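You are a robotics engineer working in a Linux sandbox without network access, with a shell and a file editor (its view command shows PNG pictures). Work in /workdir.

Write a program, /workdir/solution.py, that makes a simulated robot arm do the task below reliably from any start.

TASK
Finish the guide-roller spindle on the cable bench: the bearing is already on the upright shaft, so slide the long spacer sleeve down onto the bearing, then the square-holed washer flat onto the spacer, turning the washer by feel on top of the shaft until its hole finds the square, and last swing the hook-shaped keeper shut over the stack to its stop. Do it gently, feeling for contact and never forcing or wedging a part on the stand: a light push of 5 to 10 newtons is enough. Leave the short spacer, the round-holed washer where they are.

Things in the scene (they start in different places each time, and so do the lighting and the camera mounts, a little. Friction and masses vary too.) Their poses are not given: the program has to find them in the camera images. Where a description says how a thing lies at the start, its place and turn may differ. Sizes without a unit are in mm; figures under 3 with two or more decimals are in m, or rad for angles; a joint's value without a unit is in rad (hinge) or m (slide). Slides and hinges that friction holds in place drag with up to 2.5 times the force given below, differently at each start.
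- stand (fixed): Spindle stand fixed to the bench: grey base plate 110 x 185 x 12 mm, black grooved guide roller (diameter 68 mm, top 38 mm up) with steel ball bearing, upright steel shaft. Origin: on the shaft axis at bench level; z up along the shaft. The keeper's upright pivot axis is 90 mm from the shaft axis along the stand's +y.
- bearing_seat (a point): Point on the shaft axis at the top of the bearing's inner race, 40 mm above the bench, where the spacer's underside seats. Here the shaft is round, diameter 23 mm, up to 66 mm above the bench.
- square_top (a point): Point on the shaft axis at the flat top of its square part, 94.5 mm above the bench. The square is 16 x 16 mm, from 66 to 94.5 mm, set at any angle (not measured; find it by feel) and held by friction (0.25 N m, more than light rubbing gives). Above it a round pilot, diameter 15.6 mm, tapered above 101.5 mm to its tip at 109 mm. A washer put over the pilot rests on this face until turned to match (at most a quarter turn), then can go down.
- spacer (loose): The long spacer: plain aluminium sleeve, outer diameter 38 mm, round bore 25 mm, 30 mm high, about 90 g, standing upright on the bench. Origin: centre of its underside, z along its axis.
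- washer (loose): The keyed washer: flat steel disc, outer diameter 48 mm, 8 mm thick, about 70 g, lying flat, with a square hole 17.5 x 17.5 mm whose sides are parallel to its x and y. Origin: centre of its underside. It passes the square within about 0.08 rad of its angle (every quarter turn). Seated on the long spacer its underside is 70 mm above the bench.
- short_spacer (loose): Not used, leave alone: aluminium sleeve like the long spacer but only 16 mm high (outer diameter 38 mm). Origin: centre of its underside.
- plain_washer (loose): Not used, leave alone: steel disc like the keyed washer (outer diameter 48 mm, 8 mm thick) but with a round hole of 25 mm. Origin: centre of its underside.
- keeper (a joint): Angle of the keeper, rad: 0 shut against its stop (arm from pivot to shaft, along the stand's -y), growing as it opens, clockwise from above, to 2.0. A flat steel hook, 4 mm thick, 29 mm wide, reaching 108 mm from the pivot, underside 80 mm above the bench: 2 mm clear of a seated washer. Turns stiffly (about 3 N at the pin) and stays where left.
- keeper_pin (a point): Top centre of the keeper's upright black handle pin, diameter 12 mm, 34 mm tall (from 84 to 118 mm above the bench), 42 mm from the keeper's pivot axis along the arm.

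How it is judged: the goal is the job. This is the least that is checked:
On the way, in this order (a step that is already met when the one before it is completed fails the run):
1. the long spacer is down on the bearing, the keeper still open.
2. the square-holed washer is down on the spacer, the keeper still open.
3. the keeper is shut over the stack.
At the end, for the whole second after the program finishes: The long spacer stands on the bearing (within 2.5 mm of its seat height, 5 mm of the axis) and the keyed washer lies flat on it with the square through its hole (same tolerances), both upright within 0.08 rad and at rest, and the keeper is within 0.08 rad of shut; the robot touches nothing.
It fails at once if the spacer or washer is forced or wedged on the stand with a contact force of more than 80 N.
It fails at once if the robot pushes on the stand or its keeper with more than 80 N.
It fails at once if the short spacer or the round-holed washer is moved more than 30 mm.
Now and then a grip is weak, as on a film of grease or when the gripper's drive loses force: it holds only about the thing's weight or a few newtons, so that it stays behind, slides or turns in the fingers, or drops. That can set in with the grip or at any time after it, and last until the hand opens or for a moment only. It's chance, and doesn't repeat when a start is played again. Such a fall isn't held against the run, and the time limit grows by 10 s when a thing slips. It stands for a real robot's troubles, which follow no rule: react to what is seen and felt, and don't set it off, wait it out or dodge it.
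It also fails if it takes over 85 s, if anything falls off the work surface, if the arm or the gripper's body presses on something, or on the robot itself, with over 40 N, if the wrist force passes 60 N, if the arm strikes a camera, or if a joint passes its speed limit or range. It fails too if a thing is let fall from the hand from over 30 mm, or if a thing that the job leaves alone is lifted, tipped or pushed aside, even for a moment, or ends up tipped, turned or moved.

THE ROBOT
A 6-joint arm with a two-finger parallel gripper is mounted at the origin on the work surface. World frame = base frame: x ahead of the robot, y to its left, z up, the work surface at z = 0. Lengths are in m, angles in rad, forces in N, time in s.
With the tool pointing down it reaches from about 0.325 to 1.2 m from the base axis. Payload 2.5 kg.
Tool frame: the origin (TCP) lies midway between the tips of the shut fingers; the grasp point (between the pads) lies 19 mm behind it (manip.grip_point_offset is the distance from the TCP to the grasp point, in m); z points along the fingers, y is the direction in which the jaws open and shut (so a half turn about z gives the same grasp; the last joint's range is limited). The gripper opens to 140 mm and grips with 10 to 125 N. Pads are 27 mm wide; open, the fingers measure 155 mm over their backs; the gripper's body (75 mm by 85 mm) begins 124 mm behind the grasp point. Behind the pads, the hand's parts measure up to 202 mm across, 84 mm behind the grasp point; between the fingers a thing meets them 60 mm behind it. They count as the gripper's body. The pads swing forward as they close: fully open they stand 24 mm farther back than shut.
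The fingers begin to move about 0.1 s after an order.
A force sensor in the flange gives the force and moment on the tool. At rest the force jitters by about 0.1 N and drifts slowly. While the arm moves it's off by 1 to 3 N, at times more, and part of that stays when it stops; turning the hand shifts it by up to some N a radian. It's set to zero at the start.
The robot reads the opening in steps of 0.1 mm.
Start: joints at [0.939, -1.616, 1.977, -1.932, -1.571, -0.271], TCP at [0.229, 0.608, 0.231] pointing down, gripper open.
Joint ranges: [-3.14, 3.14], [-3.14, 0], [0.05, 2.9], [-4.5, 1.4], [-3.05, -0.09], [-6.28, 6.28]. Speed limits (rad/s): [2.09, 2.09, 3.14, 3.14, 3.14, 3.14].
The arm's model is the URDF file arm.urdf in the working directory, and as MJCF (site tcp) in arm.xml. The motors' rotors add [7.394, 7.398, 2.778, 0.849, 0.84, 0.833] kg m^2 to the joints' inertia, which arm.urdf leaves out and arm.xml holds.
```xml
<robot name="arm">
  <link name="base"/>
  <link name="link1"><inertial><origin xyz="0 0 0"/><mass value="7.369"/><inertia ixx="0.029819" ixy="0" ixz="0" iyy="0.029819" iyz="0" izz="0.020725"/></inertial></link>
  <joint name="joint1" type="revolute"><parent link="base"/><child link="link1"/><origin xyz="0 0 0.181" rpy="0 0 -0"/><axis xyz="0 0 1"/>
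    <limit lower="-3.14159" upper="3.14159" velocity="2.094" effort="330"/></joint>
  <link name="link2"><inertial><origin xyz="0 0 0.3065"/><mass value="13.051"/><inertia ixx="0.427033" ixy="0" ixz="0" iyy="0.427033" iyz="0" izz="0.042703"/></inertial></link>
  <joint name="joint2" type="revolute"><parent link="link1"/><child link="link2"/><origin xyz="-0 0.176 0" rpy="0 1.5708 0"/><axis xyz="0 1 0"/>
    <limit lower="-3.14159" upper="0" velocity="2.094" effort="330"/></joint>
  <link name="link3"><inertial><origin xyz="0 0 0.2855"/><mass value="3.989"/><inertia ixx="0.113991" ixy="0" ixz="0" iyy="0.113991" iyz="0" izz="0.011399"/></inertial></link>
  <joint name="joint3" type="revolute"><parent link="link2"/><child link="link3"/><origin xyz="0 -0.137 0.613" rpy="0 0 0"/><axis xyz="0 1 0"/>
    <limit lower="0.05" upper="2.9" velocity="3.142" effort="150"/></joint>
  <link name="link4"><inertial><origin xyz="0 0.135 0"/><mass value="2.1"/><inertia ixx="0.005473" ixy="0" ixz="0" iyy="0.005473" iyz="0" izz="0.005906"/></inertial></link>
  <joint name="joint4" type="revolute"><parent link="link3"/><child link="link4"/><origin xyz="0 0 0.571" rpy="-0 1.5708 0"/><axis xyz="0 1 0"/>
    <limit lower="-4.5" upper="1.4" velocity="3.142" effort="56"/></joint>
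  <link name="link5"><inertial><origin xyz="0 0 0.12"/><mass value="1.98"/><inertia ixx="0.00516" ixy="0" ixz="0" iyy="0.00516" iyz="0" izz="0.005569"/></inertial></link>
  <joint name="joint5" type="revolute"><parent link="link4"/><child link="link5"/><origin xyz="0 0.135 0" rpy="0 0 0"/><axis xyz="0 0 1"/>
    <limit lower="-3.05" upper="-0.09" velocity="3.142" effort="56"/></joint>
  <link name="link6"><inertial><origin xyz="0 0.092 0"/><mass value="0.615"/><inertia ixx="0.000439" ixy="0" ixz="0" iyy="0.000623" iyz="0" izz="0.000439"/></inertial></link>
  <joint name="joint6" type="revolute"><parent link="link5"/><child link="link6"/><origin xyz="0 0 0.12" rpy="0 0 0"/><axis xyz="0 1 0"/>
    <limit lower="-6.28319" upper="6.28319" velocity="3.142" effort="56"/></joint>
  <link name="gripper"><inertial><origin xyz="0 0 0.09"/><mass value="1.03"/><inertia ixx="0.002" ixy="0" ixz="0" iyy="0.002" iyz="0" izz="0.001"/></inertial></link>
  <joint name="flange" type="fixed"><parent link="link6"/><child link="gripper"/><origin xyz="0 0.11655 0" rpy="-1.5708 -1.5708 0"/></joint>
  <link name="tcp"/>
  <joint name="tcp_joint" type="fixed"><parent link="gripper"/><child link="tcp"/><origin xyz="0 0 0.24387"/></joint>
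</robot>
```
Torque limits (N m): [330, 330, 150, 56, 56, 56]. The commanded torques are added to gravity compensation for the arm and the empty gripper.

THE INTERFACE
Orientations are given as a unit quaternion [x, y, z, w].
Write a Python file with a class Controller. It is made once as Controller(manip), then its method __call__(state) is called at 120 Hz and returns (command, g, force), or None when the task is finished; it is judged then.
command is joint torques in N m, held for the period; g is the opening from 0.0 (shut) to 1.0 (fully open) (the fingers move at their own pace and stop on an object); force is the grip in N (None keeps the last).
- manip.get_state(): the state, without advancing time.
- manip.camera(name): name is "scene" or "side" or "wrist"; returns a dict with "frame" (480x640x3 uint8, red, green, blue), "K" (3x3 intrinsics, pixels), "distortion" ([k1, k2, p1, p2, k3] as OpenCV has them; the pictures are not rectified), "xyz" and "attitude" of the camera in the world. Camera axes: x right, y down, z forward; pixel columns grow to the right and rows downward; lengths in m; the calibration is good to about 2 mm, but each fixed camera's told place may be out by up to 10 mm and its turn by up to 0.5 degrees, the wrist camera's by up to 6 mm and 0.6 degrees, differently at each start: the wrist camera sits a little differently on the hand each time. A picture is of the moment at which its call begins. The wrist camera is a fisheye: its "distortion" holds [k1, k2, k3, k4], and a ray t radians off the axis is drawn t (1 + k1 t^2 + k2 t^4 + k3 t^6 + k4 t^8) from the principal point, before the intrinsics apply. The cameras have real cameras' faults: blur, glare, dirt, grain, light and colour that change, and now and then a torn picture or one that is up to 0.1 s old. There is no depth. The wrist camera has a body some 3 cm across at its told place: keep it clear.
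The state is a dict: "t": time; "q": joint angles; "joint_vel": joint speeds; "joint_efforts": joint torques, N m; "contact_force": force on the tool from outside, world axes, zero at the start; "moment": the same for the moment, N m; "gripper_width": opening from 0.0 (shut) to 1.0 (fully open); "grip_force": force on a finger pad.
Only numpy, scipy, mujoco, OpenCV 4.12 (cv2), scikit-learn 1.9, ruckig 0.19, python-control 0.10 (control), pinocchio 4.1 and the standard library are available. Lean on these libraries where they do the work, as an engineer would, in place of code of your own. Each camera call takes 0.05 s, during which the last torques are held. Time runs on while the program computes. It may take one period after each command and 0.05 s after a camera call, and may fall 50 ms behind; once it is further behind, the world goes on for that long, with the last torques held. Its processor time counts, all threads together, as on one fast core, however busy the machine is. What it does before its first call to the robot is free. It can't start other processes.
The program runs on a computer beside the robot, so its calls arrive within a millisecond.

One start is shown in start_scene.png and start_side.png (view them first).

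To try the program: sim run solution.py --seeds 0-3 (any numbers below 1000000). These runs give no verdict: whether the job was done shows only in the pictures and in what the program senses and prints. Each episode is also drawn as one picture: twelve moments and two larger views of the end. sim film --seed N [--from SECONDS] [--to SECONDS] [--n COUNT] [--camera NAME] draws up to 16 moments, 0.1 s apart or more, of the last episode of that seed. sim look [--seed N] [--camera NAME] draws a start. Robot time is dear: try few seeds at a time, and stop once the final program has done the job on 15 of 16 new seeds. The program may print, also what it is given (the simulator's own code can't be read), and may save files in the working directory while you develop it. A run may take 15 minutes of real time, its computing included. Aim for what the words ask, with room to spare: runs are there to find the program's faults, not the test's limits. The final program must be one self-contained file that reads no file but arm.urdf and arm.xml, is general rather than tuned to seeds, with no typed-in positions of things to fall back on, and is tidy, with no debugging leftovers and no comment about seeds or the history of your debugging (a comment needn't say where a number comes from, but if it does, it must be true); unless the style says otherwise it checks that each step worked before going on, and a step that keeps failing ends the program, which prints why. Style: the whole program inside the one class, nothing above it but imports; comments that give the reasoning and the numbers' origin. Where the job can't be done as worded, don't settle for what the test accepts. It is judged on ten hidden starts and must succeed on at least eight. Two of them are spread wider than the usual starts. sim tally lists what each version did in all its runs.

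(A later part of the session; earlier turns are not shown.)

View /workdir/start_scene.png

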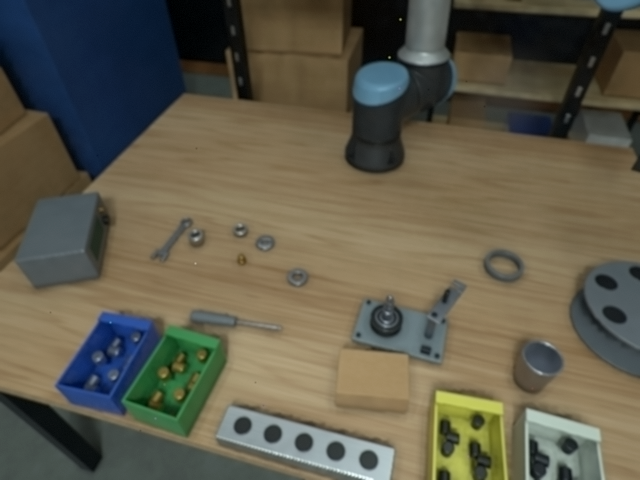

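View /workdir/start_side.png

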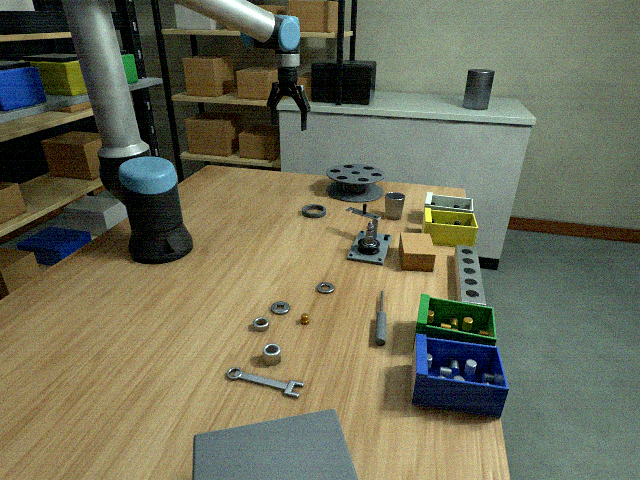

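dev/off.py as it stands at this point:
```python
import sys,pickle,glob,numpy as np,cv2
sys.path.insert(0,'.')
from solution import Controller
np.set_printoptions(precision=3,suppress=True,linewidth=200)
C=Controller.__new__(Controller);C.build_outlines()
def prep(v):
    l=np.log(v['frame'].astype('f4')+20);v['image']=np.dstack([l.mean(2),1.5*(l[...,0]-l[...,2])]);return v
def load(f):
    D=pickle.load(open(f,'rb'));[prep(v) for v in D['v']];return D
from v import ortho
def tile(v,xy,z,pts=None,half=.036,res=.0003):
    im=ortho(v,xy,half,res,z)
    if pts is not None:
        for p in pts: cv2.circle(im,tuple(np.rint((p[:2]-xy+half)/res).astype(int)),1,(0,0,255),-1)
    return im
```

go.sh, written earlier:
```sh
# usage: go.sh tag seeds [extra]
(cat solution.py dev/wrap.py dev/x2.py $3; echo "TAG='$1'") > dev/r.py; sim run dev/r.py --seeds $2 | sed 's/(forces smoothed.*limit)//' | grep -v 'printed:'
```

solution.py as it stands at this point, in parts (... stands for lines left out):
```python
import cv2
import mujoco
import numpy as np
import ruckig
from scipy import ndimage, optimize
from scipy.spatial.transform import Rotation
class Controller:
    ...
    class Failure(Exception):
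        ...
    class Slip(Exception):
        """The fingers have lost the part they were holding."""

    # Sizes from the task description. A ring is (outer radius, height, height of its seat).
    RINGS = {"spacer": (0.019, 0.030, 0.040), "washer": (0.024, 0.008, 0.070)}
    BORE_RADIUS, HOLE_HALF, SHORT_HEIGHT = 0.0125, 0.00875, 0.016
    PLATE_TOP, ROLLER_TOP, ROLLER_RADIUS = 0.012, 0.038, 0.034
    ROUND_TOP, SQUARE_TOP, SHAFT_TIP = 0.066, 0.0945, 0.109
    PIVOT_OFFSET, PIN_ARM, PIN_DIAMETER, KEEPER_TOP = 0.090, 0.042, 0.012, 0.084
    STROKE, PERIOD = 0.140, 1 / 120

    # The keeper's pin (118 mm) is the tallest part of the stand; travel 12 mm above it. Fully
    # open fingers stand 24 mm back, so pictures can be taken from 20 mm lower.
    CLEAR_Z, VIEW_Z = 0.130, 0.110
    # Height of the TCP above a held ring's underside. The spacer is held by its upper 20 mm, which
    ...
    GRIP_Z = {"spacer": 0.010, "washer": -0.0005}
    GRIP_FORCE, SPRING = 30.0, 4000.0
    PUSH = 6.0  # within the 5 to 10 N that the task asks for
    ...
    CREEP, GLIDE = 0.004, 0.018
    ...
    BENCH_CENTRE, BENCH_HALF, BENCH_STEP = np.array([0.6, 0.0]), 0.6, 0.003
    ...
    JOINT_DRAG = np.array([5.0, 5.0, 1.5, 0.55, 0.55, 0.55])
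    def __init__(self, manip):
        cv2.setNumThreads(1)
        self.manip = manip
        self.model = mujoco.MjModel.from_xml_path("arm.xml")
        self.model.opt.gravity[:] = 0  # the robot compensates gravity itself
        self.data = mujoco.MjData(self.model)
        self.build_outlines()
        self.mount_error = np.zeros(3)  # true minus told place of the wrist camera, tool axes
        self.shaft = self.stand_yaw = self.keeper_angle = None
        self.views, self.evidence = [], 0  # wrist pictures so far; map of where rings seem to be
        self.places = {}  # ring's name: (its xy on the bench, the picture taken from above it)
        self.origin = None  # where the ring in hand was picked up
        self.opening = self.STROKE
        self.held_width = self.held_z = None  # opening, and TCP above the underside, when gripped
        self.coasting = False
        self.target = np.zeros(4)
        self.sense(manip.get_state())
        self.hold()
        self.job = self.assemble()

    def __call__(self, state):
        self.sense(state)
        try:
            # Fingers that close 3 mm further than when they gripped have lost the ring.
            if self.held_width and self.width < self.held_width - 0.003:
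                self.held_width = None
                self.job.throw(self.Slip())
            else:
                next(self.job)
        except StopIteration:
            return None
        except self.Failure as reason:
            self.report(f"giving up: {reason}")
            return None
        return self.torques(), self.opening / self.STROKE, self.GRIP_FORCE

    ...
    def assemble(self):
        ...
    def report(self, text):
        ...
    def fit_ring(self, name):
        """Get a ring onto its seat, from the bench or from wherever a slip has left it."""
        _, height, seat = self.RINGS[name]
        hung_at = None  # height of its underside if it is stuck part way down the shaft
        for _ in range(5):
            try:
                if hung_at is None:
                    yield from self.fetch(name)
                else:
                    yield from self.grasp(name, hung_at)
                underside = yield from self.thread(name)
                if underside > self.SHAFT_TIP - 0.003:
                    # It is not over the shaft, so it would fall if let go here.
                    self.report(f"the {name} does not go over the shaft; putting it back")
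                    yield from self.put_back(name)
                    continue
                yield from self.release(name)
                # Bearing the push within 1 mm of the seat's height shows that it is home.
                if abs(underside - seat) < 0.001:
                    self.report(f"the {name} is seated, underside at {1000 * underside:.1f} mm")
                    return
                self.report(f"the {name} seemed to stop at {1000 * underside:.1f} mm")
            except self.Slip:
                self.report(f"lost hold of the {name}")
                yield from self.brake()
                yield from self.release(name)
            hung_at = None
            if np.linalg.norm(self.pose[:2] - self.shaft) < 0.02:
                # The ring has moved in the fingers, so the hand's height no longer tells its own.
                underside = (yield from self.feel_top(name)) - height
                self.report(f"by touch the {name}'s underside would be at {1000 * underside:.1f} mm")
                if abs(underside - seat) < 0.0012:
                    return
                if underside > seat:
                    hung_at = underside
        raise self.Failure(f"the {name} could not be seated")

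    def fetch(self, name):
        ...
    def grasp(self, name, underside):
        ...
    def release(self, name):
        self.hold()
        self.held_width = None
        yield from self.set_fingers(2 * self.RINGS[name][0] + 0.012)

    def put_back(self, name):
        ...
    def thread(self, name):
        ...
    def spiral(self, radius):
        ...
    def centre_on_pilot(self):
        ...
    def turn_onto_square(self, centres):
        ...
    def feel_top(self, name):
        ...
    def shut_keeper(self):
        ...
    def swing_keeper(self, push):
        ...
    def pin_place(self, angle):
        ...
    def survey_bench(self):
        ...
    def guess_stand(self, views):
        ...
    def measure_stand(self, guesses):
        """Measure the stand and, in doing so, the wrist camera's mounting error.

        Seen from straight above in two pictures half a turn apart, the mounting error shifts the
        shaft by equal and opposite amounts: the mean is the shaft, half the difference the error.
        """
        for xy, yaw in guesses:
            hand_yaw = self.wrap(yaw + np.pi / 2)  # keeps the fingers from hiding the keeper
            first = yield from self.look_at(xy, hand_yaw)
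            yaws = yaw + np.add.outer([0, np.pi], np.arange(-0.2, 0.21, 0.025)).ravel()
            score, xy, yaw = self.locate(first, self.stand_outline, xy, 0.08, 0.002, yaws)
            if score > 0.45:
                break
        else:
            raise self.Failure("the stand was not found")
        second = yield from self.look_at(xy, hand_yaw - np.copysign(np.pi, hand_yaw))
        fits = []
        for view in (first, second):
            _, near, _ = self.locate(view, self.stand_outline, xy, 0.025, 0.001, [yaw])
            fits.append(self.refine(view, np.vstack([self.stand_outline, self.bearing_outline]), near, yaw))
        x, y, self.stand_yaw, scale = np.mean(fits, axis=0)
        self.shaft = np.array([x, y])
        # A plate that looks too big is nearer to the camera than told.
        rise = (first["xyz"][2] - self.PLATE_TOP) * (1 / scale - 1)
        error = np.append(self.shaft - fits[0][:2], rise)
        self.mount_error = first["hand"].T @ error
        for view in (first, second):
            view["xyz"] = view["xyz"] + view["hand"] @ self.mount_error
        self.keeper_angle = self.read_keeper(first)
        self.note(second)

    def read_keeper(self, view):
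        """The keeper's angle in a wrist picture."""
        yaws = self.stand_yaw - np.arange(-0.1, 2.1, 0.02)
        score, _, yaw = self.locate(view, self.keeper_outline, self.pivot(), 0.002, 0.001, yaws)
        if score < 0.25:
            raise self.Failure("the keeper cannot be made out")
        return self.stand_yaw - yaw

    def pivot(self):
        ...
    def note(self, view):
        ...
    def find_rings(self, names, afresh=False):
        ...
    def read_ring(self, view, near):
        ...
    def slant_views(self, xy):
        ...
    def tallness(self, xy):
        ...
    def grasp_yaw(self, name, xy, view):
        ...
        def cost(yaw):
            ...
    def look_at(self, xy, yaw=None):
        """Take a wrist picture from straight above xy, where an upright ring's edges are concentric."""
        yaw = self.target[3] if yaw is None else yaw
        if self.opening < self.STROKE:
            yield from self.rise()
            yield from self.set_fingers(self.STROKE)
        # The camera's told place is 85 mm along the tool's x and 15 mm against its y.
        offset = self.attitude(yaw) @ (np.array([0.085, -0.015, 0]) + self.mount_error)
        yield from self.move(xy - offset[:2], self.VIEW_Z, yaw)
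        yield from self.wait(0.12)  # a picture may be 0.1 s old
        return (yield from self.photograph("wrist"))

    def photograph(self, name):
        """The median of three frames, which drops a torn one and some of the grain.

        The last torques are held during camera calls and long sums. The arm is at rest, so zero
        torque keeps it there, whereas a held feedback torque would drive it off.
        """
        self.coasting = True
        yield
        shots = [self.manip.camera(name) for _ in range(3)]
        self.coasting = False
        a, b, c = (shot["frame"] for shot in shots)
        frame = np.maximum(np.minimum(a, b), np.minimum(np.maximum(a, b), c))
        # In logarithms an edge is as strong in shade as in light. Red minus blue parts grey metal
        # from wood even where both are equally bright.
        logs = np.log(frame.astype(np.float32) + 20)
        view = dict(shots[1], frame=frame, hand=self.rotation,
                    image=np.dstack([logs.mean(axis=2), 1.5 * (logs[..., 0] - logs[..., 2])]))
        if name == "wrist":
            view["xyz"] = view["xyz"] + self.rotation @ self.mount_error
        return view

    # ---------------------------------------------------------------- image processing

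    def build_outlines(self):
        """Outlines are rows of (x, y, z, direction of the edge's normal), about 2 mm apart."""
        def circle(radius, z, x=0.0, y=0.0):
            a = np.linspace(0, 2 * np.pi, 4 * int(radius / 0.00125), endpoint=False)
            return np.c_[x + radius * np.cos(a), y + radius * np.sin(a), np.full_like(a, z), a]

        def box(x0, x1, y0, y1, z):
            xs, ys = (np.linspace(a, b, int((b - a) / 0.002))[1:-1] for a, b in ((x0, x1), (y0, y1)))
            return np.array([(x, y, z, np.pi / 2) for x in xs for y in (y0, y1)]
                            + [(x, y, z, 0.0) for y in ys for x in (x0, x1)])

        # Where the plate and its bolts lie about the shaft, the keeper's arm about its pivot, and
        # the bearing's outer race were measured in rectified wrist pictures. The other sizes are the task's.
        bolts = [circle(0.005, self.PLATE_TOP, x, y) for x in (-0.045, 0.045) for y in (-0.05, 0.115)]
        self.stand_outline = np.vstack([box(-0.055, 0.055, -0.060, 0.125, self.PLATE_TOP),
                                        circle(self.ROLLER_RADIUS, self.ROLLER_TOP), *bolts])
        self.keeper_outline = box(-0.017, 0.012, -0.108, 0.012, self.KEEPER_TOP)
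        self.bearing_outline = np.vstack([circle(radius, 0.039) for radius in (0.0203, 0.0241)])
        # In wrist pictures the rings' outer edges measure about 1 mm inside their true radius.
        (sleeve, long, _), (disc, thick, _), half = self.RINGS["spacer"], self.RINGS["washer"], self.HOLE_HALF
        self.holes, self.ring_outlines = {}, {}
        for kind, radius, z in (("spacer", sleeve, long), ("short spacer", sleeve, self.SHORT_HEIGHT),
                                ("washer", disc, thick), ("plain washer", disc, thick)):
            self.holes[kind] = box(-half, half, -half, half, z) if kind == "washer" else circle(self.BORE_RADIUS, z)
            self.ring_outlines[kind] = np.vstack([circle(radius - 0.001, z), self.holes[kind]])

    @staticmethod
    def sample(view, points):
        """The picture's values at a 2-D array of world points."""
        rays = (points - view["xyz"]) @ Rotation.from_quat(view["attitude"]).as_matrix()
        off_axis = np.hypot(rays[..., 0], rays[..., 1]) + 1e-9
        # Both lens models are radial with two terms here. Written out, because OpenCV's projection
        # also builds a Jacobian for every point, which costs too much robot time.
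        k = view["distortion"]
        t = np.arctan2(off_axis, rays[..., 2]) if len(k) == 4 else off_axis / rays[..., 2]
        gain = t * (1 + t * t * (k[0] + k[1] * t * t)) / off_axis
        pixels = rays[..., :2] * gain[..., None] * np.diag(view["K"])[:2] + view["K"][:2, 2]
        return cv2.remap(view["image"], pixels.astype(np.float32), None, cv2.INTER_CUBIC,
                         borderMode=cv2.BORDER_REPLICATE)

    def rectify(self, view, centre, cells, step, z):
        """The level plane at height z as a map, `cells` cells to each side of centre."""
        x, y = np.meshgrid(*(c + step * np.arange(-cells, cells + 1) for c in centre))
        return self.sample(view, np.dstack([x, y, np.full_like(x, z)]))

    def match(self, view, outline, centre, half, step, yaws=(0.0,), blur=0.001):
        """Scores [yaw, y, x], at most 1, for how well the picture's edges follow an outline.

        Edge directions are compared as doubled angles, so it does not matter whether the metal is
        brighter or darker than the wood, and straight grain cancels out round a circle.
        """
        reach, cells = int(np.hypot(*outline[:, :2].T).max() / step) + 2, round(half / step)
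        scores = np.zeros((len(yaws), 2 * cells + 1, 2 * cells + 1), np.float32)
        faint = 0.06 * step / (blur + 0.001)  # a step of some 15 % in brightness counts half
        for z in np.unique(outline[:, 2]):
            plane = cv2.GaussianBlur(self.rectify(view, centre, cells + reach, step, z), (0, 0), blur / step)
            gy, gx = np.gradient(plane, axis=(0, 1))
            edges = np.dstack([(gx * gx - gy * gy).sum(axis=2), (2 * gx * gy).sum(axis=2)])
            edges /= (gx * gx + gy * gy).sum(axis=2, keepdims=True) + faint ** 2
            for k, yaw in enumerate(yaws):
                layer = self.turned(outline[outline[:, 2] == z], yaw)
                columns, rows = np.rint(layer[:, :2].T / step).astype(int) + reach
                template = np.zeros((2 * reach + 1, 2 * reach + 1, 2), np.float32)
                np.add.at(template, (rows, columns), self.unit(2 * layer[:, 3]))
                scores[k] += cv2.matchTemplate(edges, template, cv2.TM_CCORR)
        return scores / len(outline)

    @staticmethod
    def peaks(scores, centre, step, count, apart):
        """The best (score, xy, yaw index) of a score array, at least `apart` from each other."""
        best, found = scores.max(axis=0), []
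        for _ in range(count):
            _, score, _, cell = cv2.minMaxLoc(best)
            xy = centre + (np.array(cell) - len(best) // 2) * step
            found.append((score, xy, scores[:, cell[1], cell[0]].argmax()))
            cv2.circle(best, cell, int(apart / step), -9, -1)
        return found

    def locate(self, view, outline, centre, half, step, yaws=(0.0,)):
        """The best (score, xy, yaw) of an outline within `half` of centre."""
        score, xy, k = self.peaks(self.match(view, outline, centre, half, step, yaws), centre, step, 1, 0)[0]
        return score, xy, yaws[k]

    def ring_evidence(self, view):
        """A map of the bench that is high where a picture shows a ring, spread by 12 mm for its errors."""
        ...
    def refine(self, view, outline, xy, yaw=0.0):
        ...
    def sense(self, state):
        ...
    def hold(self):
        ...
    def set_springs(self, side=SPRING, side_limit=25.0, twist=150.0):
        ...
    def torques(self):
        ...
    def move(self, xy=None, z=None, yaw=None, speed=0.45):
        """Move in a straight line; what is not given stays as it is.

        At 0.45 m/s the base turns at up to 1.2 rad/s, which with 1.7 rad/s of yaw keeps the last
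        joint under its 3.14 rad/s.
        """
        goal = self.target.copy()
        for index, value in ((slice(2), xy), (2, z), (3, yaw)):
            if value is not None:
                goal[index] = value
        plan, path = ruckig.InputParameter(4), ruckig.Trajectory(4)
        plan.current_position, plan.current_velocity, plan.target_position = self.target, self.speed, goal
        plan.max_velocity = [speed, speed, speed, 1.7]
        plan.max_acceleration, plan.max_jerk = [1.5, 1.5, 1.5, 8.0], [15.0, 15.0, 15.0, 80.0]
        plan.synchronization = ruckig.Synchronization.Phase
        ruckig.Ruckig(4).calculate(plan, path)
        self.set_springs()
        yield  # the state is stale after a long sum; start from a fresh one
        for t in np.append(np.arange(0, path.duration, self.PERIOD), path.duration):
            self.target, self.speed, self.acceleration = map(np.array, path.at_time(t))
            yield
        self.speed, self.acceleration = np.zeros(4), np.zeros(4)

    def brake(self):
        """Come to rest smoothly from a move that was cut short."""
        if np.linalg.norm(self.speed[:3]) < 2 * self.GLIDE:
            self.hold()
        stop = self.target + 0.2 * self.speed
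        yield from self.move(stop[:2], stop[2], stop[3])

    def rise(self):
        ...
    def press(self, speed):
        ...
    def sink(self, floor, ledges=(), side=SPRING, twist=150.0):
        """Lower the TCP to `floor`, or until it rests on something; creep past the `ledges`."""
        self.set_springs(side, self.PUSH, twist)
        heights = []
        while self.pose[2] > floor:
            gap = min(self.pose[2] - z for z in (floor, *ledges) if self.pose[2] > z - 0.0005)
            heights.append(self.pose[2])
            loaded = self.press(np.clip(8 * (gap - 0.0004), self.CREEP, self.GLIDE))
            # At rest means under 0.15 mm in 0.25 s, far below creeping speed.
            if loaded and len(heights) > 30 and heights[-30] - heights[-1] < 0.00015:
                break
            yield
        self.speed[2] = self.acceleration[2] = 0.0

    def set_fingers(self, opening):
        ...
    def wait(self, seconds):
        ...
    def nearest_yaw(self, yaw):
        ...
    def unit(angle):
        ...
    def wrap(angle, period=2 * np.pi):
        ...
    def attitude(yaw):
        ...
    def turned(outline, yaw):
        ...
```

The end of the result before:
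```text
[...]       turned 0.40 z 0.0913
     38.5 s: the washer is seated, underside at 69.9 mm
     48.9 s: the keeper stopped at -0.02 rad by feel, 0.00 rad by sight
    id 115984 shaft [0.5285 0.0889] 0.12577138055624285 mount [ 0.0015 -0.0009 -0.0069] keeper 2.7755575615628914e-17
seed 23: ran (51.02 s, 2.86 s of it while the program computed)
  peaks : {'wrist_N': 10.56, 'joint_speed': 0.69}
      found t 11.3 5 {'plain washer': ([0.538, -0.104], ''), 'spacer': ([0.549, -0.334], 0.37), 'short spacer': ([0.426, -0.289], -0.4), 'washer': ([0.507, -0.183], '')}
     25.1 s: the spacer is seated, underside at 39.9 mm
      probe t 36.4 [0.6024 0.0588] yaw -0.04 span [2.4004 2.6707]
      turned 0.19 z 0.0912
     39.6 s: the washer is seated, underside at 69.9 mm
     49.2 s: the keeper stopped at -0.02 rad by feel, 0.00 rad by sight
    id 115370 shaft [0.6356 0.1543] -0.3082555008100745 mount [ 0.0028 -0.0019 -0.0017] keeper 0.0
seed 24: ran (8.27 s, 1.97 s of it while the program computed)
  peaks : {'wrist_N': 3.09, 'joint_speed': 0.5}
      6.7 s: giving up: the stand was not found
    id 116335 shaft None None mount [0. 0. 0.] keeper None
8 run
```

```bash
cd /workdir; cat > dev/an7.py <<'E'
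from off import *
D=load('data/d_116335.pkl');V=D['v'];G=C.guess_stand(V[:2]);print(G)
for (xy,yaw),v in zip(G,V[2:]):print(C.locate(v,C.stand_outline,xy,.08,.002,yaw+np.add.outer([0,np.pi],np.arange(-.2,.21,.025)).ravel()))
cv2.imwrite('m.png',np.hstack([v['frame'][...,::-1] for v in V[:3]]))
E
python dev/an7.py
```

View /workdir/m.png

```text
[(array([0.615, 0.13 ]), np.float64(-0.04159265358979036)), (array([ 0.83 , -0.395]), np.float64(-1.5415926535897917)), (array([ 0.835, -0.25 ]), np.float64(-1.5415926535897917))]
(0.4136907160282135, array([0.609, 0.15 ]), np.float64(-0.016592653589790424))
(0.41231679916381836, array([ 0.846, -0.361]), np.float64(-1.5165926535897918))
(0.39723774790763855, array([ 0.911, -0.222]), np.float64(1.5250000000000012))
```

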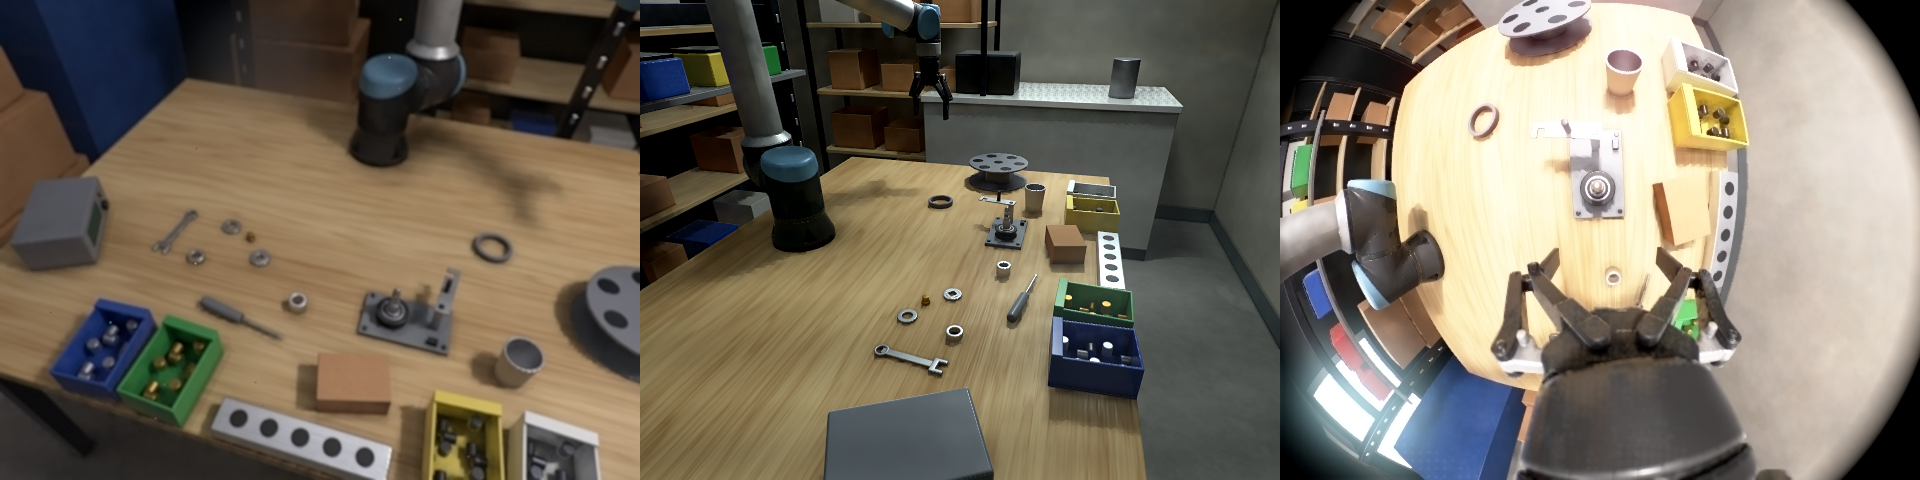

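```bash
cd /workdir; cat dev/edlib.py - > dev/ed6.py <<'E'
between('            yaws = yaw + np.add.outer([0, np.pi]','                break\n        else:','''            # The roller's and bearing's concentric edges are like nothing else on the bench, and
            # stay distinct in an overexposed picture.
            score, xy, _ = self.locate(first, self.roller_outline, xy, 0.09, 0.001)
            if score > 0.4:
''')
rep('''        second = yield from self.look_at(xy, hand_yaw -''','''        yaw = self.locate(first, self.stand_outline, xy, 0.003, 0.003, np.arange(-np.pi, np.pi, 0.03), 0.002)[2]
        if np.linalg.norm(first["xyz"][:2] - xy) > 0.035 or np.sin(hand_yaw - yaw) < 0.8:
            hand_yaw = self.wrap(yaw + np.pi / 2)  # the guess was poor, so look again
            first = yield from self.look_at(xy, hand_yaw)
        second = yield from self.look_at(xy, hand_yaw -''')
rep('self.locate(view, self.stand_outline, xy, 0.025, 0.001, [yaw])','self.locate(view, self.roller_outline, xy, 0.03, 0.001)')
rep('np.vstack([self.stand_outline, self.bearing_outline])','np.vstack([self.plate_outline, self.roller_outline])')
between('        self.stand_outline = np.vstack','        # In wrist pictures the rings','''        roller = circle(self.ROLLER_RADIUS, self.ROLLER_TOP)
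        self.plate_outline = np.vstack([box(-0.055, 0.055, -0.060, 0.125, self.PLATE_TOP), *bolts])
        self.stand_outline = np.vstack([self.plate_outline, roller, roller])  # twice: bins are oblong too
        self.roller_outline = np.vstack([roller, circle(0.0203, self.ROLLER_TOP), circle(0.0241, self.ROLLER_TOP)])
        # The black pin counts several times over, because it shows even where the steel arm glares.
        pin = [circle(self.PIN_DIAMETER / 2, z, 0.0, -self.PIN_ARM) for z in (self.KEEPER_TOP, self.PIN_TOP)]
        self.keeper_outline = np.vstack([box(-0.017, 0.012, -0.108, 0.012, self.KEEPER_TOP), *(3 * pin)])
''')
rep('KEEPER_TOP = 0.090, 0.042, 0.012, 0.084','KEEPER_TOP, PIN_TOP = 0.090, 0.042, 0.012, 0.084, 0.118')
rep('''        faint = 0.06 * step / (blur + 0.001)  # a step of some 15 % in brightness counts half
''','''        faint = view["faint"] * step / (blur + 0.001)  # an edge of this slope counts half
''')
rep('''        # In logarithms an edge is as strong in shade as in light. Red minus blue parts grey metal
        # from wood even where both are equally bright.
        logs = np.log(frame.astype(np.float32) + 20)
        view = dict(shots[1], frame=frame, hand=self.rotation,
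                    image=np.dstack([logs.mean(axis=2), 1.5 * (logs[..., 0] - logs[..., 2])]))
''','''        view = dict(shots[1], frame=frame, hand=self.rotation, **self.develop(frame))
''')
rep('''    def build_outlines''','''    @staticmethod
    def develop(frame):
        """A frame as brightness and warmth, with the contrast below which its edges count little.

        In logarithms an edge is as strong in shade as in light. Warmth, red less blue, parts grey
        metal from wood where both are equally bright. Overexposure flattens all contrast, and
        the grain with it, so fainter edges are believed in a picture whose middle nears white.
        """
        logs = np.log(frame.astype(np.float32) + 20)
        return {"image": np.dstack([logs.mean(axis=2), 1.5 * (logs[..., 0] - logs[..., 2])]),
                "faint": np.interp(np.median(frame[140:280:4, 220:420:4]), [150, 230], [0.06, 0.022])}

    def build_outlines''')
open('solution.py','w').write(s)
E
python dev/ed6.py
sed -i "s/^    l=np.log.*/    v.update(C.develop(v['frame']));return v/" dev/off.py
bash dev/go.sh d 24 | cut -c1-200
cat > dev/an8.py <<'E'
from off import *
rng=np.random.default_rng(0)
def alt(v,mode):
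    f=v['frame'].astype('f4');m=np.median(f[140:280,220:420])
    if mode=='over':f=f*235/m
    if mode=='over2':f=f*290/m
    if mode=='dark':f=f*45/m+rng.normal(0,3,f.shape)
    if mode=='haze':f=cv2.GaussianBlur(f,(0,0),.9)*.55+70
    return prep(dict(v,frame=f.clip(0,255).astype('u1')))
Ds=[load(f) for f in sorted(glob.glob('data/d_*'))]
for mode in ['none','over','over2','dark','haze']:
    A=[];B=[];bad=[]
    for D in Ds:
        C.shaft,C.stand_yaw=D['shaft'],D['yaw'];v0=dict(D['v'][2]);v0['xyz']=v0['xyz']+v0['hand']@D['me'];v=alt(v0,mode)
        s,xy,_=C.locate(v,C.roller_outline,C.shaft,.09,.001)
        yaw=C.locate(v,C.stand_outline,xy,.003,.003,np.arange(-np.pi,np.pi,.03),.002)[2]
        fit=C.refine(v,np.vstack([C.plate_outline,C.roller_outline]),xy,yaw)
        Y=D['yaw']-np.arange(-.1,2.1,.02);k=C.locate(v,C.keeper_outline,C.pivot(),.002,.001,Y);k0=C.locate(v0,C.keeper_outline,C.pivot(),.002,.001,Y)
        g=C.guess_stand([alt(x,mode) for x in D['v'][:2]])[0]
        A.append([s,np.linalg.norm(fit[:2]-C.shaft)*1e3,abs(fit[2]-D['yaw']),k[0],abs(k[2]-k0[2]),C.locate(v,C.roller_outline,C.shaft+[.25,0],.15,.001)[0],np.linalg.norm(g[0]-C.shaft)])
        for w in D['v'][4:-1]:
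            if w['name']!='wrist':continue
            k0,x0=C.read_ring(w,w['xyz'][:2]);w=alt(w,mode);k,x=C.read_ring(w,w['xyz'][:2])
            if k!=k0:bad.append((k0,k))
            if k0:
                Y=np.arange(0,1.57,.13) if k0=='washer' else [0]
                B.append([np.linalg.norm(x-x0)*1e3*(k==k0),C.locate(w,C.ring_outlines[k0],x0,.002,.001,Y)[0],C.locate(w,C.holes[k0],x0,.001,.0005,Y)[0]])
    print(mode,len(A),np.min(A,0),np.max(A,0),'\n   rings',len(B),np.min(B,0),np.max(B,0),len(bad),set(bad))
E
python dev/an8.py
```

```text
seed 24: stopped at 3.75 s: the program stopped with an error, or used up its computing time (3.75 s, 1.48 s of it while the program computed)
  peaks : {'wrist_N': 3.08, 'joint_speed': 0.5}
    Traceback (most recent call last):
      File "/workdir/dev/r.py", line 818, in __call__
        try: r=super().__call__(st)
               ~~~~~~~~~~~~~~~~^^^^
      File "/workdir/dev/r.py", line 78, in __call__
        next(self.job)
        ~~~~^^^^^^^^^^
      File "/workdir/dev/r.py", line 90, in assemble
        yield from self.measure_stand(self.guess_stand(fixed_views))
      File "/workdir/dev/r.py", line 384, in measure_stand
        yaw = self.locate(first, self.stand_outline, xy, 0.003, 0.003, np.arange(-np.pi, np.pi, 0.03), 0.002)[2]
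              ~~~~~~~~~~~^^^^^^^^^^^^^^^^^^^^^^^^^^^^^^^^^^^^^^^^^^^^^^^^^^^^^^^^^^^^^^^^^^^^^^^^^^^^^^^^^^^^
    TypeError: Controller.locate() takes from 6 to 7 positional arguments but 8 were given
seed 24 drawn, picture: /workdir/pics/film_46_24.png
1 run
Traceback (most recent call last):
  File "/workdir/dev/an8.py", line 16, in <module>
    yaw=C.locate(v,C.stand_outline,xy,.003,.003,np.arange(-np.pi,np.pi,.03),.002)[2]
        ~~~~~~~~^^^^^^^^^^^^^^^^^^^^^^^^^^^^^^^^^^^^^^^^^^^^^^^^^^^^^^^^^^^^^^^^^
TypeError: Controller.locate() takes from 6 to 7 positional arguments but 8 were given
```

```bash
cd /workdir; sed -i 's/self.stand_outline, xy, 0.003, 0.003, np.arange(-np.pi, np.pi, 0.03), 0.002)/self.plate_outline, xy, 0.002, 0.002, np.arange(-np.pi, np.pi, 0.025))/' solution.py; sed -i 's/C.stand_outline,xy,.003,.003,np.arange(-np.pi,np.pi,.03),.002)/C.plate_outline,xy,.002,.002,np.arange(-np.pi,np.pi,.025))/' dev/an8.py; wc -l solution.py; bash dev/go.sh d 24 | cut -c1-200; python dev/an8.py
```

```text
803 solution.py
seed 24: ran (49.68 s, 3.64 s of it while the program computed)
  peaks : {'wrist_N': 11.26, 'joint_speed': 0.8}
      found t 9.7 3 {'spacer': ([0.641, -0.055], 0.35), 'washer': ([0.534, -0.184], '')}
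     22.4 s: the spacer is seated, underside at 39.9 mm
      probe t 33.6 [-0.0349 -0.0024] yaw -0.24 span [2.5285 2.952 ]
      turned 0.75 z 0.0913
     38.2 s: the washer is seated, underside at 69.9 mm
     47.6 s: the keeper stopped at -0.03 rad by feel, 0.00 rad by sight
     47.6 s: the spindle is finished
    id 116335 shaft [0.6146 0.1443] 0.009953732534556637 mount [-0.0046  0.0052 -0.0077] keeper 1.3877787807814457e-17
seed 24 drawn, picture: /workdir/pics/film_47_24.png
1 run
none 19 [0.695 0.009 0.    0.386 0.    0.179 0.002] [0.952 0.418 0.007 0.699 0.    0.404 0.016] 
   rings 71 [0.    0.751 0.829] [0.    0.96  0.984] 0 set()
over 19 [0.839 0.028 0.    0.236 0.    0.283 0.002] [0.97  0.618 0.008 0.729 0.08  0.431 0.018] 
   rings 71 [0.    0.818 0.853] [0.535 0.97  0.987] 0 set()
over2 19 [0.699 0.031 0.    0.157 0.    0.284 0.002] [0.963 0.788 0.014 0.675 1.96  0.429 0.018] 
   rings 71 [0.    0.498 0.684] [1.762 0.955 0.984] 1 {('plain washer', None)}
dark 19 [0.527 0.059 0.    0.191 0.    0.188 0.003] [0.777 0.938 0.021 0.529 0.04  0.272 0.018] 
   rings 71 [0.    0.297 0.511] [1.471 0.881 0.914] 10 {('washer', None), ('plain washer', None)}
haze 19 [0.222 0.027 0.    0.164 0.    0.066 0.003] [0.748 0.953 0.009 0.545 0.02  0.273 0.492] 
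   rings 71 [0.   0.34 0.39] [1.252 0.865 0.931] 16 {('washer', None), ('spacer', None), ('plain washer', None)}
```

```bash
cd /workdir; cat dev/edlib.py - > dev/ed7.py <<'E'
rep('''            edges /= (gx * gx + gy * gy).sum(axis=2, keepdims=True) + faint ** 2
''','''            power = (gx * gx + gy * gy).sum(axis=2, keepdims=True)
            # Where haze or gloom weakens even the strongest edges, the bar is lowered to suit.
            edges /= power + min(faint ** 2, 0.08 * np.percentile(power[::2, ::2], 97)) + 1e-9
''')
rep('if score > 0.4:','if score > 0.52:')
rep('''        score, _, yaw = self.locate(view, self.keeper_outline, self.pivot(), 0.002, 0.001, yaws)
        if score < 0.25:
            raise self.Failure("the keeper cannot be made out")
        return self.stand_yaw - yaw
''','''        return self.stand_yaw - self.locate(view, self.keeper_outline, self.pivot(), 0.002, 0.001, yaws)[2]
''')
between('    def move(','        goal = self.target.copy()','''    def move(self, xy=None, z=None, yaw=None):
        """Move in a straight line; what is not given stays as it is."""
''')
rep('''        plan.max_velocity = [speed, speed, speed, 1.7]
''','''        plan.max_velocity = self.top_speeds(goal)
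''')
rep('''    def brake(''','''    def top_speeds(self, goal):
        """Speed limits for the line to `goal`, which keep the first and last joint to 70 % of theirs."""
        speeds = np.array([0.4, 0.4, 0.4, 1.7])
        x, y, _, yaw = np.linspace(self.target, goal, 11).T
        # By the arm's model the hand lies 174 mm to the side of the arm's plane.
        base = np.arctan2(y, x) - np.arcsin(0.174 / np.hypot(x, y))
        needed = 10 * max(abs(np.diff(base)).max() / 2.09, abs(np.diff(base - yaw)).max() / 3.14) / 0.7
        planned = max(abs(goal - self.target) / speeds)
        return speeds * planned / needed if needed > planned else speeds

    def brake(''')
between("        # The camera's told place is 85",'        yield from self.wait(0.12)','''        # The camera's told place is 85 mm along the tool's x and 15 mm against its y. If that would
        # bring the hand close to the inner limit of its reach, it is turned as little as will do.
        for turn in sorted(np.arange(-12, 13) * 0.25, key=abs):
            hand = xy - (self.attitude(yaw + turn) @ ([0.085, -0.015, 0] + self.mount_error))[:2]
            if np.linalg.norm(hand) > 0.34 and abs(yaw + turn) < 4.5:
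                break
        yield from self.move(hand, self.VIEW_Z, yaw + turn)
''')
# creep earlier after a felt slackening
rep('''        try:
            # Fingers that close''','''        if self.held_width and state["grip_force"] < 0.5 * self.GRIP_FORCE:
            self.slackened = True
        try:
            # Fingers that close''')
rep('''        self.coasting = False
        self.target''','''        self.slackened = False  # whether the present grip has been felt to give
        self.coasting = False
        self.target''')
rep('''        self.hold()
        self.held_width = None
''','''        self.hold()
        self.held_width, self.slackened = None, False
''')
rep('''            heights.append(self.pose[2])
''','''            if self.slackened:
                gap -= 0.004  # a ring that has slid hangs lower and meets each ledge early
            heights.append(self.pose[2])
''')
rep('''            yield from self.release(name)
            yield from self.rise()
            yield from self.move(self.shaft)
''','''            yield from self.release(name)
            yield from self.move(z=self.SHAFT_TIP + height + 0.004)
            yield from self.move(self.shaft)
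''')
rep('self.shaft) < 0.02:','self.shaft) < 0.04:')
open('solution.py','w').write(s)
E
python dev/ed7.py; python dev/an8.py
cat > dev/x3.py <<'E'
    def torques(s):
        # development only: let go briefly, as a failing grip would
        s._done=getattr(s,'_done',set())
        if s.held_width:
            n='washer' if s.held_width>.041 else 'spacer';d=np.linalg.norm(s.pose[:2]-s.shaft);z=s.pose[2]-s.held_z
            if n not in s._done and eval(COND[n]):
                s._done.add(n);s._until=s.time+.2;s._o=s.held_width+.005;print('  INJECT',n,s.time,d,z)
        return super().torques()
_B2=Controller
class Controller(_B2):
    def __call__(s,st):
        r=super().__call__(st)
        if r and s.time<getattr(s,'_until',0): r=(r[0],s._o/.14,r[2])
        return r
E
(cat dev/x3.py; echo "COND=dict(spacer='d<.2',washer='d<.003 and z<.12')") > dev/x4.py; bash dev/go.sh e 25-26 dev/x4.py | cut -c1-200
```

```text
none 19 [0.718 0.009 0.    0.386 0.    0.225 0.002] [0.952 0.418 0.007 0.699 0.    0.404 0.016] 
   rings 71 [0.    0.751 0.829] [0.    0.96  0.984] 0 set()
over 19 [0.839 0.028 0.    0.236 0.    0.283 0.002] [0.97  0.618 0.008 0.729 0.08  0.431 0.018] 
   rings 71 [0.    0.818 0.853] [0.535 0.97  0.987] 0 set()
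over2 19 [0.699 0.031 0.    0.157 0.    0.284 0.002] [0.963 0.788 0.014 0.675 1.96  0.429 0.018] 
   rings 71 [0.    0.498 0.684] [1.762 0.955 0.984] 1 {('plain washer', None)}
dark 19 [0.527 0.059 0.    0.199 0.    0.197 0.003] [0.777 0.938 0.021 0.529 0.04  0.272 0.018] 
   rings 71 [0.   0.32 0.52] [1.471 0.881 0.914] 9 {('plain washer', None), ('washer', None)}
haze 19 [0.669 0.031 0.    0.225 0.    0.256 0.003] [0.91  0.953 0.009 0.649 0.02  0.41  0.019] 
   rings 71 [0.073 0.723 0.679] [1.465 0.881 0.931] 0 set()
seed 25: ran (56.62 s, 4.22 s of it while the program computed)
  peaks : {'wrist_N': 10.93, 'joint_speed': 0.6}
      found t 12.3 5 {'spacer': ([0.639, -0.023], 0.41), 'short spacer': ([0.544, -0.273], -0.3), 'plain washer': ([0.417, -0.296], ''), 'washer': ([0.393, -0.176], '')}
      INJECT spacer 17.0167 0.15475975921367885 0.0
      weak 17.12 [ 0.6387 -0.023   0.0123 -0.7416] 0.03753 16.3
     17.4 s: lost hold of the spacer
      weak-end 17.38 [ 0.6387 -0.023   0.0759 -0.7416] 0.029745999999999998 0.0
      found t 21.4 3 {'short spacer': ([0.544, -0.273], -0.5), 'plain washer': ([0.417, -0.296], ''), 'washer': ([0.393, -0.176], ''), 'spacer': ([0.639, -0.023], 0.32)}
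     34.1 s: the spacer is seated, underside at 39.9 mm
      INJECT washer 40.0167 0.00024335260960560388 0.1199418013937886
      weak 40.12 [ 0.4931  0.0293  0.1177 -0.7387] 0.045730999999999994 17.8
     40.4 s: lost hold of the washer
      weak-end 40.38 [ 0.4932  0.0293  0.1134 -0.7388] 0.037807999999999994 0.0
     45.4 s: by touch the washer's underside would be at 69.7 mm
     54.5 s: the keeper stopped at -0.02 rad by feel, -0.02 rad by sight
     54.5 s: the spindle is finished
    id 115549 shaft [0.4932 0.0294] -0.10583501897643871 mount [ 0.0022  0.0046 -0.0047] keeper -0.01999999999999999
seed 26: ran (54.16 s, 4.38 s of it while the program computed)
  peaks : {'wrist_N': 11.13, 'joint_speed': 0.69}
      found t 9.7 3 {'spacer': ([0.595, -0.032], 0.27), 'washer': ([0.574, -0.112], '')}
      INJECT spacer 13.9333 0.1743901813410504 0.0
      weak 14.04 [ 0.5947 -0.032   0.0124 -1.4416] 0.037252 16.3
     14.3 s: lost hold of the spacer
      weak-end 14.29 [ 0.5947 -0.032   0.0759 -1.4416] 0.029328999999999994 0.0
      found t 18.5 3 {'washer': ([0.574, -0.112], ''), 'spacer': ([0.595, -0.032], 0.28)}
     31.4 s: the spacer is seated, underside at 39.9 mm
      INJECT washer 37.3167 0.00017001410565311605 0.11989545830275844
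      weak 37.42 [ 0.4852  0.1035  0.1177 -2.6393] 0.046008999999999994 18.4
     37.7 s: lost hold of the washer
      weak-end 37.67 [ 0.4852  0.1036  0.1134 -2.6394] 0.038085999999999995 0.0
     42.7 s: by touch the washer's underside would be at 69.7 mm
     52.0 s: the keeper stopped at -0.02 rad by feel, 0.00 rad by sight
     52.0 s: the spindle is finished
    id 116014 shaft [0.4851 0.1036] 0.1680655512527368 mount [ 0.0054  0.0011 -0.0013] keeper 0.0
seed 25 drawn, picture: /workdir/pics/film_49_25.png
seed 26 drawn, picture: /workdir/pics/film_49_26.png
2 run
```

```bash
cd /workdir; sim film --seed 26 --from 37.3 --to 38.4 --n 6 --camera wrist; (cat dev/x3.py; echo "COND=dict(spacer='d<.2 and z>.12',washer='d<.003 and z<.1')") > dev/x4.py; bash dev/go.sh e 14-15 dev/x4.py | cut -c1-200; cp $(ls -t pics/part_*26.png | head -1) m.png
```

View /workdir/m.png

```text
picture: /workdir/pics/part_1_26.png
seed 14: ran (78.43 s, 4.22 s of it while the program computed)
  peaks : {'wrist_N': 10.98, 'joint_speed': 0.67}
      found t 12.2 5 {'plain washer': ([0.629, -0.133], ''), 'spacer': ([0.534, -0.388], 0.45), 'short spacer': ([0.484, -0.264], -0.25), 'washer': ([0.531, -0.192], '')}
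      INJECT spacer 18.6667 0.1999375531086121 0.12962735151455204
      weak 18.77 [ 0.5329 -0.0479  0.1398 -0.2418] 0.036001000000000005 9.9
     19.0 s: lost hold of the spacer
      weak-end 19.02 [ 0.5327  0.0519  0.14   -0.2418] 0.028217 0.0
     26.9 s: by touch the spacer's underside would be at 37.0 mm
      found t 30.3 2 {'plain washer': ([0.629, -0.133], ''), 'short spacer': ([0.484, -0.264], -0.53), 'washer': ([0.531, -0.192], ''), 'spacer': ([0.535, 0.006], 0.22)}
     42.8 s: the spacer is seated, underside at 39.9 mm
      INJECT washer 50.7667 5.792656547790739e-05 0.09989581988773874
      weak 50.88 [ 0.5325  0.1088  0.0977 -0.8413] 0.046703999999999996 18.6
      weak-end 51.10 [ 0.5327  0.1087  0.0965 -0.8414] 0.045453 29.4
      weak 51.33 [ 0.5328  0.1088  0.0964 -0.8414] 0.046564999999999995 15.2
      weak-end 54.70 [ 0.5325  0.1087  0.0678 -0.8418] 0.046703999999999996 4.1
     54.9 s: the washer seemed to stop at 68.0 mm
     58.5 s: by touch the washer's underside would be at 94.1 mm
      probe t 62.6 [ 0.1446 -0.2888] yaw -0.84 span [2.0862 2.3341]
      turned 0.64 z 0.0910
     67.0 s: the washer is seated, underside at 69.5 mm
     76.3 s: the keeper stopped at -0.02 rad by feel, 0.00 rad by sight
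     76.3 s: the spindle is finished
    id 116726 shaft [0.5325 0.1088] 0.2862727238697399 mount [ 0.0025 -0.0011 -0.0045] keeper 0.0
seed 15: ran (74.23 s, 4.28 s of it while the program computed)
  peaks : {'wrist_N': 10.84, 'joint_speed': 0.6}
      found t 13.7 6 {'short spacer': ([0.579, -0.254], -0.38), 'plain washer': ([0.499, -0.138], ''), 'spacer': ([0.447, -0.307], 0.35), 'washer': ([0.556, -0.066], '')}
      INJECT spacer 20.5 0.19738543460213614 0.12951352154752616
      weak 20.61 [ 0.5166  0.1137  0.1397 -1.2419] 0.036279 16.3
     20.9 s: lost hold of the spacer
      weak-end 20.86 [ 0.5332  0.2133  0.1399 -1.2418] 0.028495 0.0
     28.7 s: by touch the spacer's underside would be at 37.0 mm
      found t 32.1 2 {'short spacer': ([0.579, -0.254], ''), 'plain washer': ([0.499, -0.138], ''), 'washer': ([0.556, -0.066], ''), 'spacer': ([0.527, 0.18], 0.17)}
     44.5 s: the spacer is seated, underside at 40.0 mm
      INJECT washer 52.5917 3.0639725388572996e-05 0.09991833254267574
      weak 52.70 [ 0.5417  0.2651  0.0977 -1.7413] 0.045730999999999994 18.1
      weak-end 52.93 [ 0.5419  0.2651  0.0964 -1.7415] 0.044619 29.3
      probe t 55.4 [-0.1681  0.0577] yaw -1.74 span [2.2836 2.3579]
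      turned 1.15 z 0.0938
     61.3 s: the washer seemed to stop at 72.5 mm
     63.1 s: by touch the washer's underside would be at 69.7 mm
     72.1 s: the keeper stopped at -0.02 rad by feel, 0.00 rad by sight
     72.1 s: the spindle is finished
    id 115026 shaft [0.5417 0.2651] -0.36245385779485295 mount [ 0.0011  0.0058 -0.0011] keeper 0.0
seed 14 drawn, picture: /workdir/pics/film_51_14.png
seed 15 drawn, picture: /workdir/pics/film_51_15.png
2 run
```

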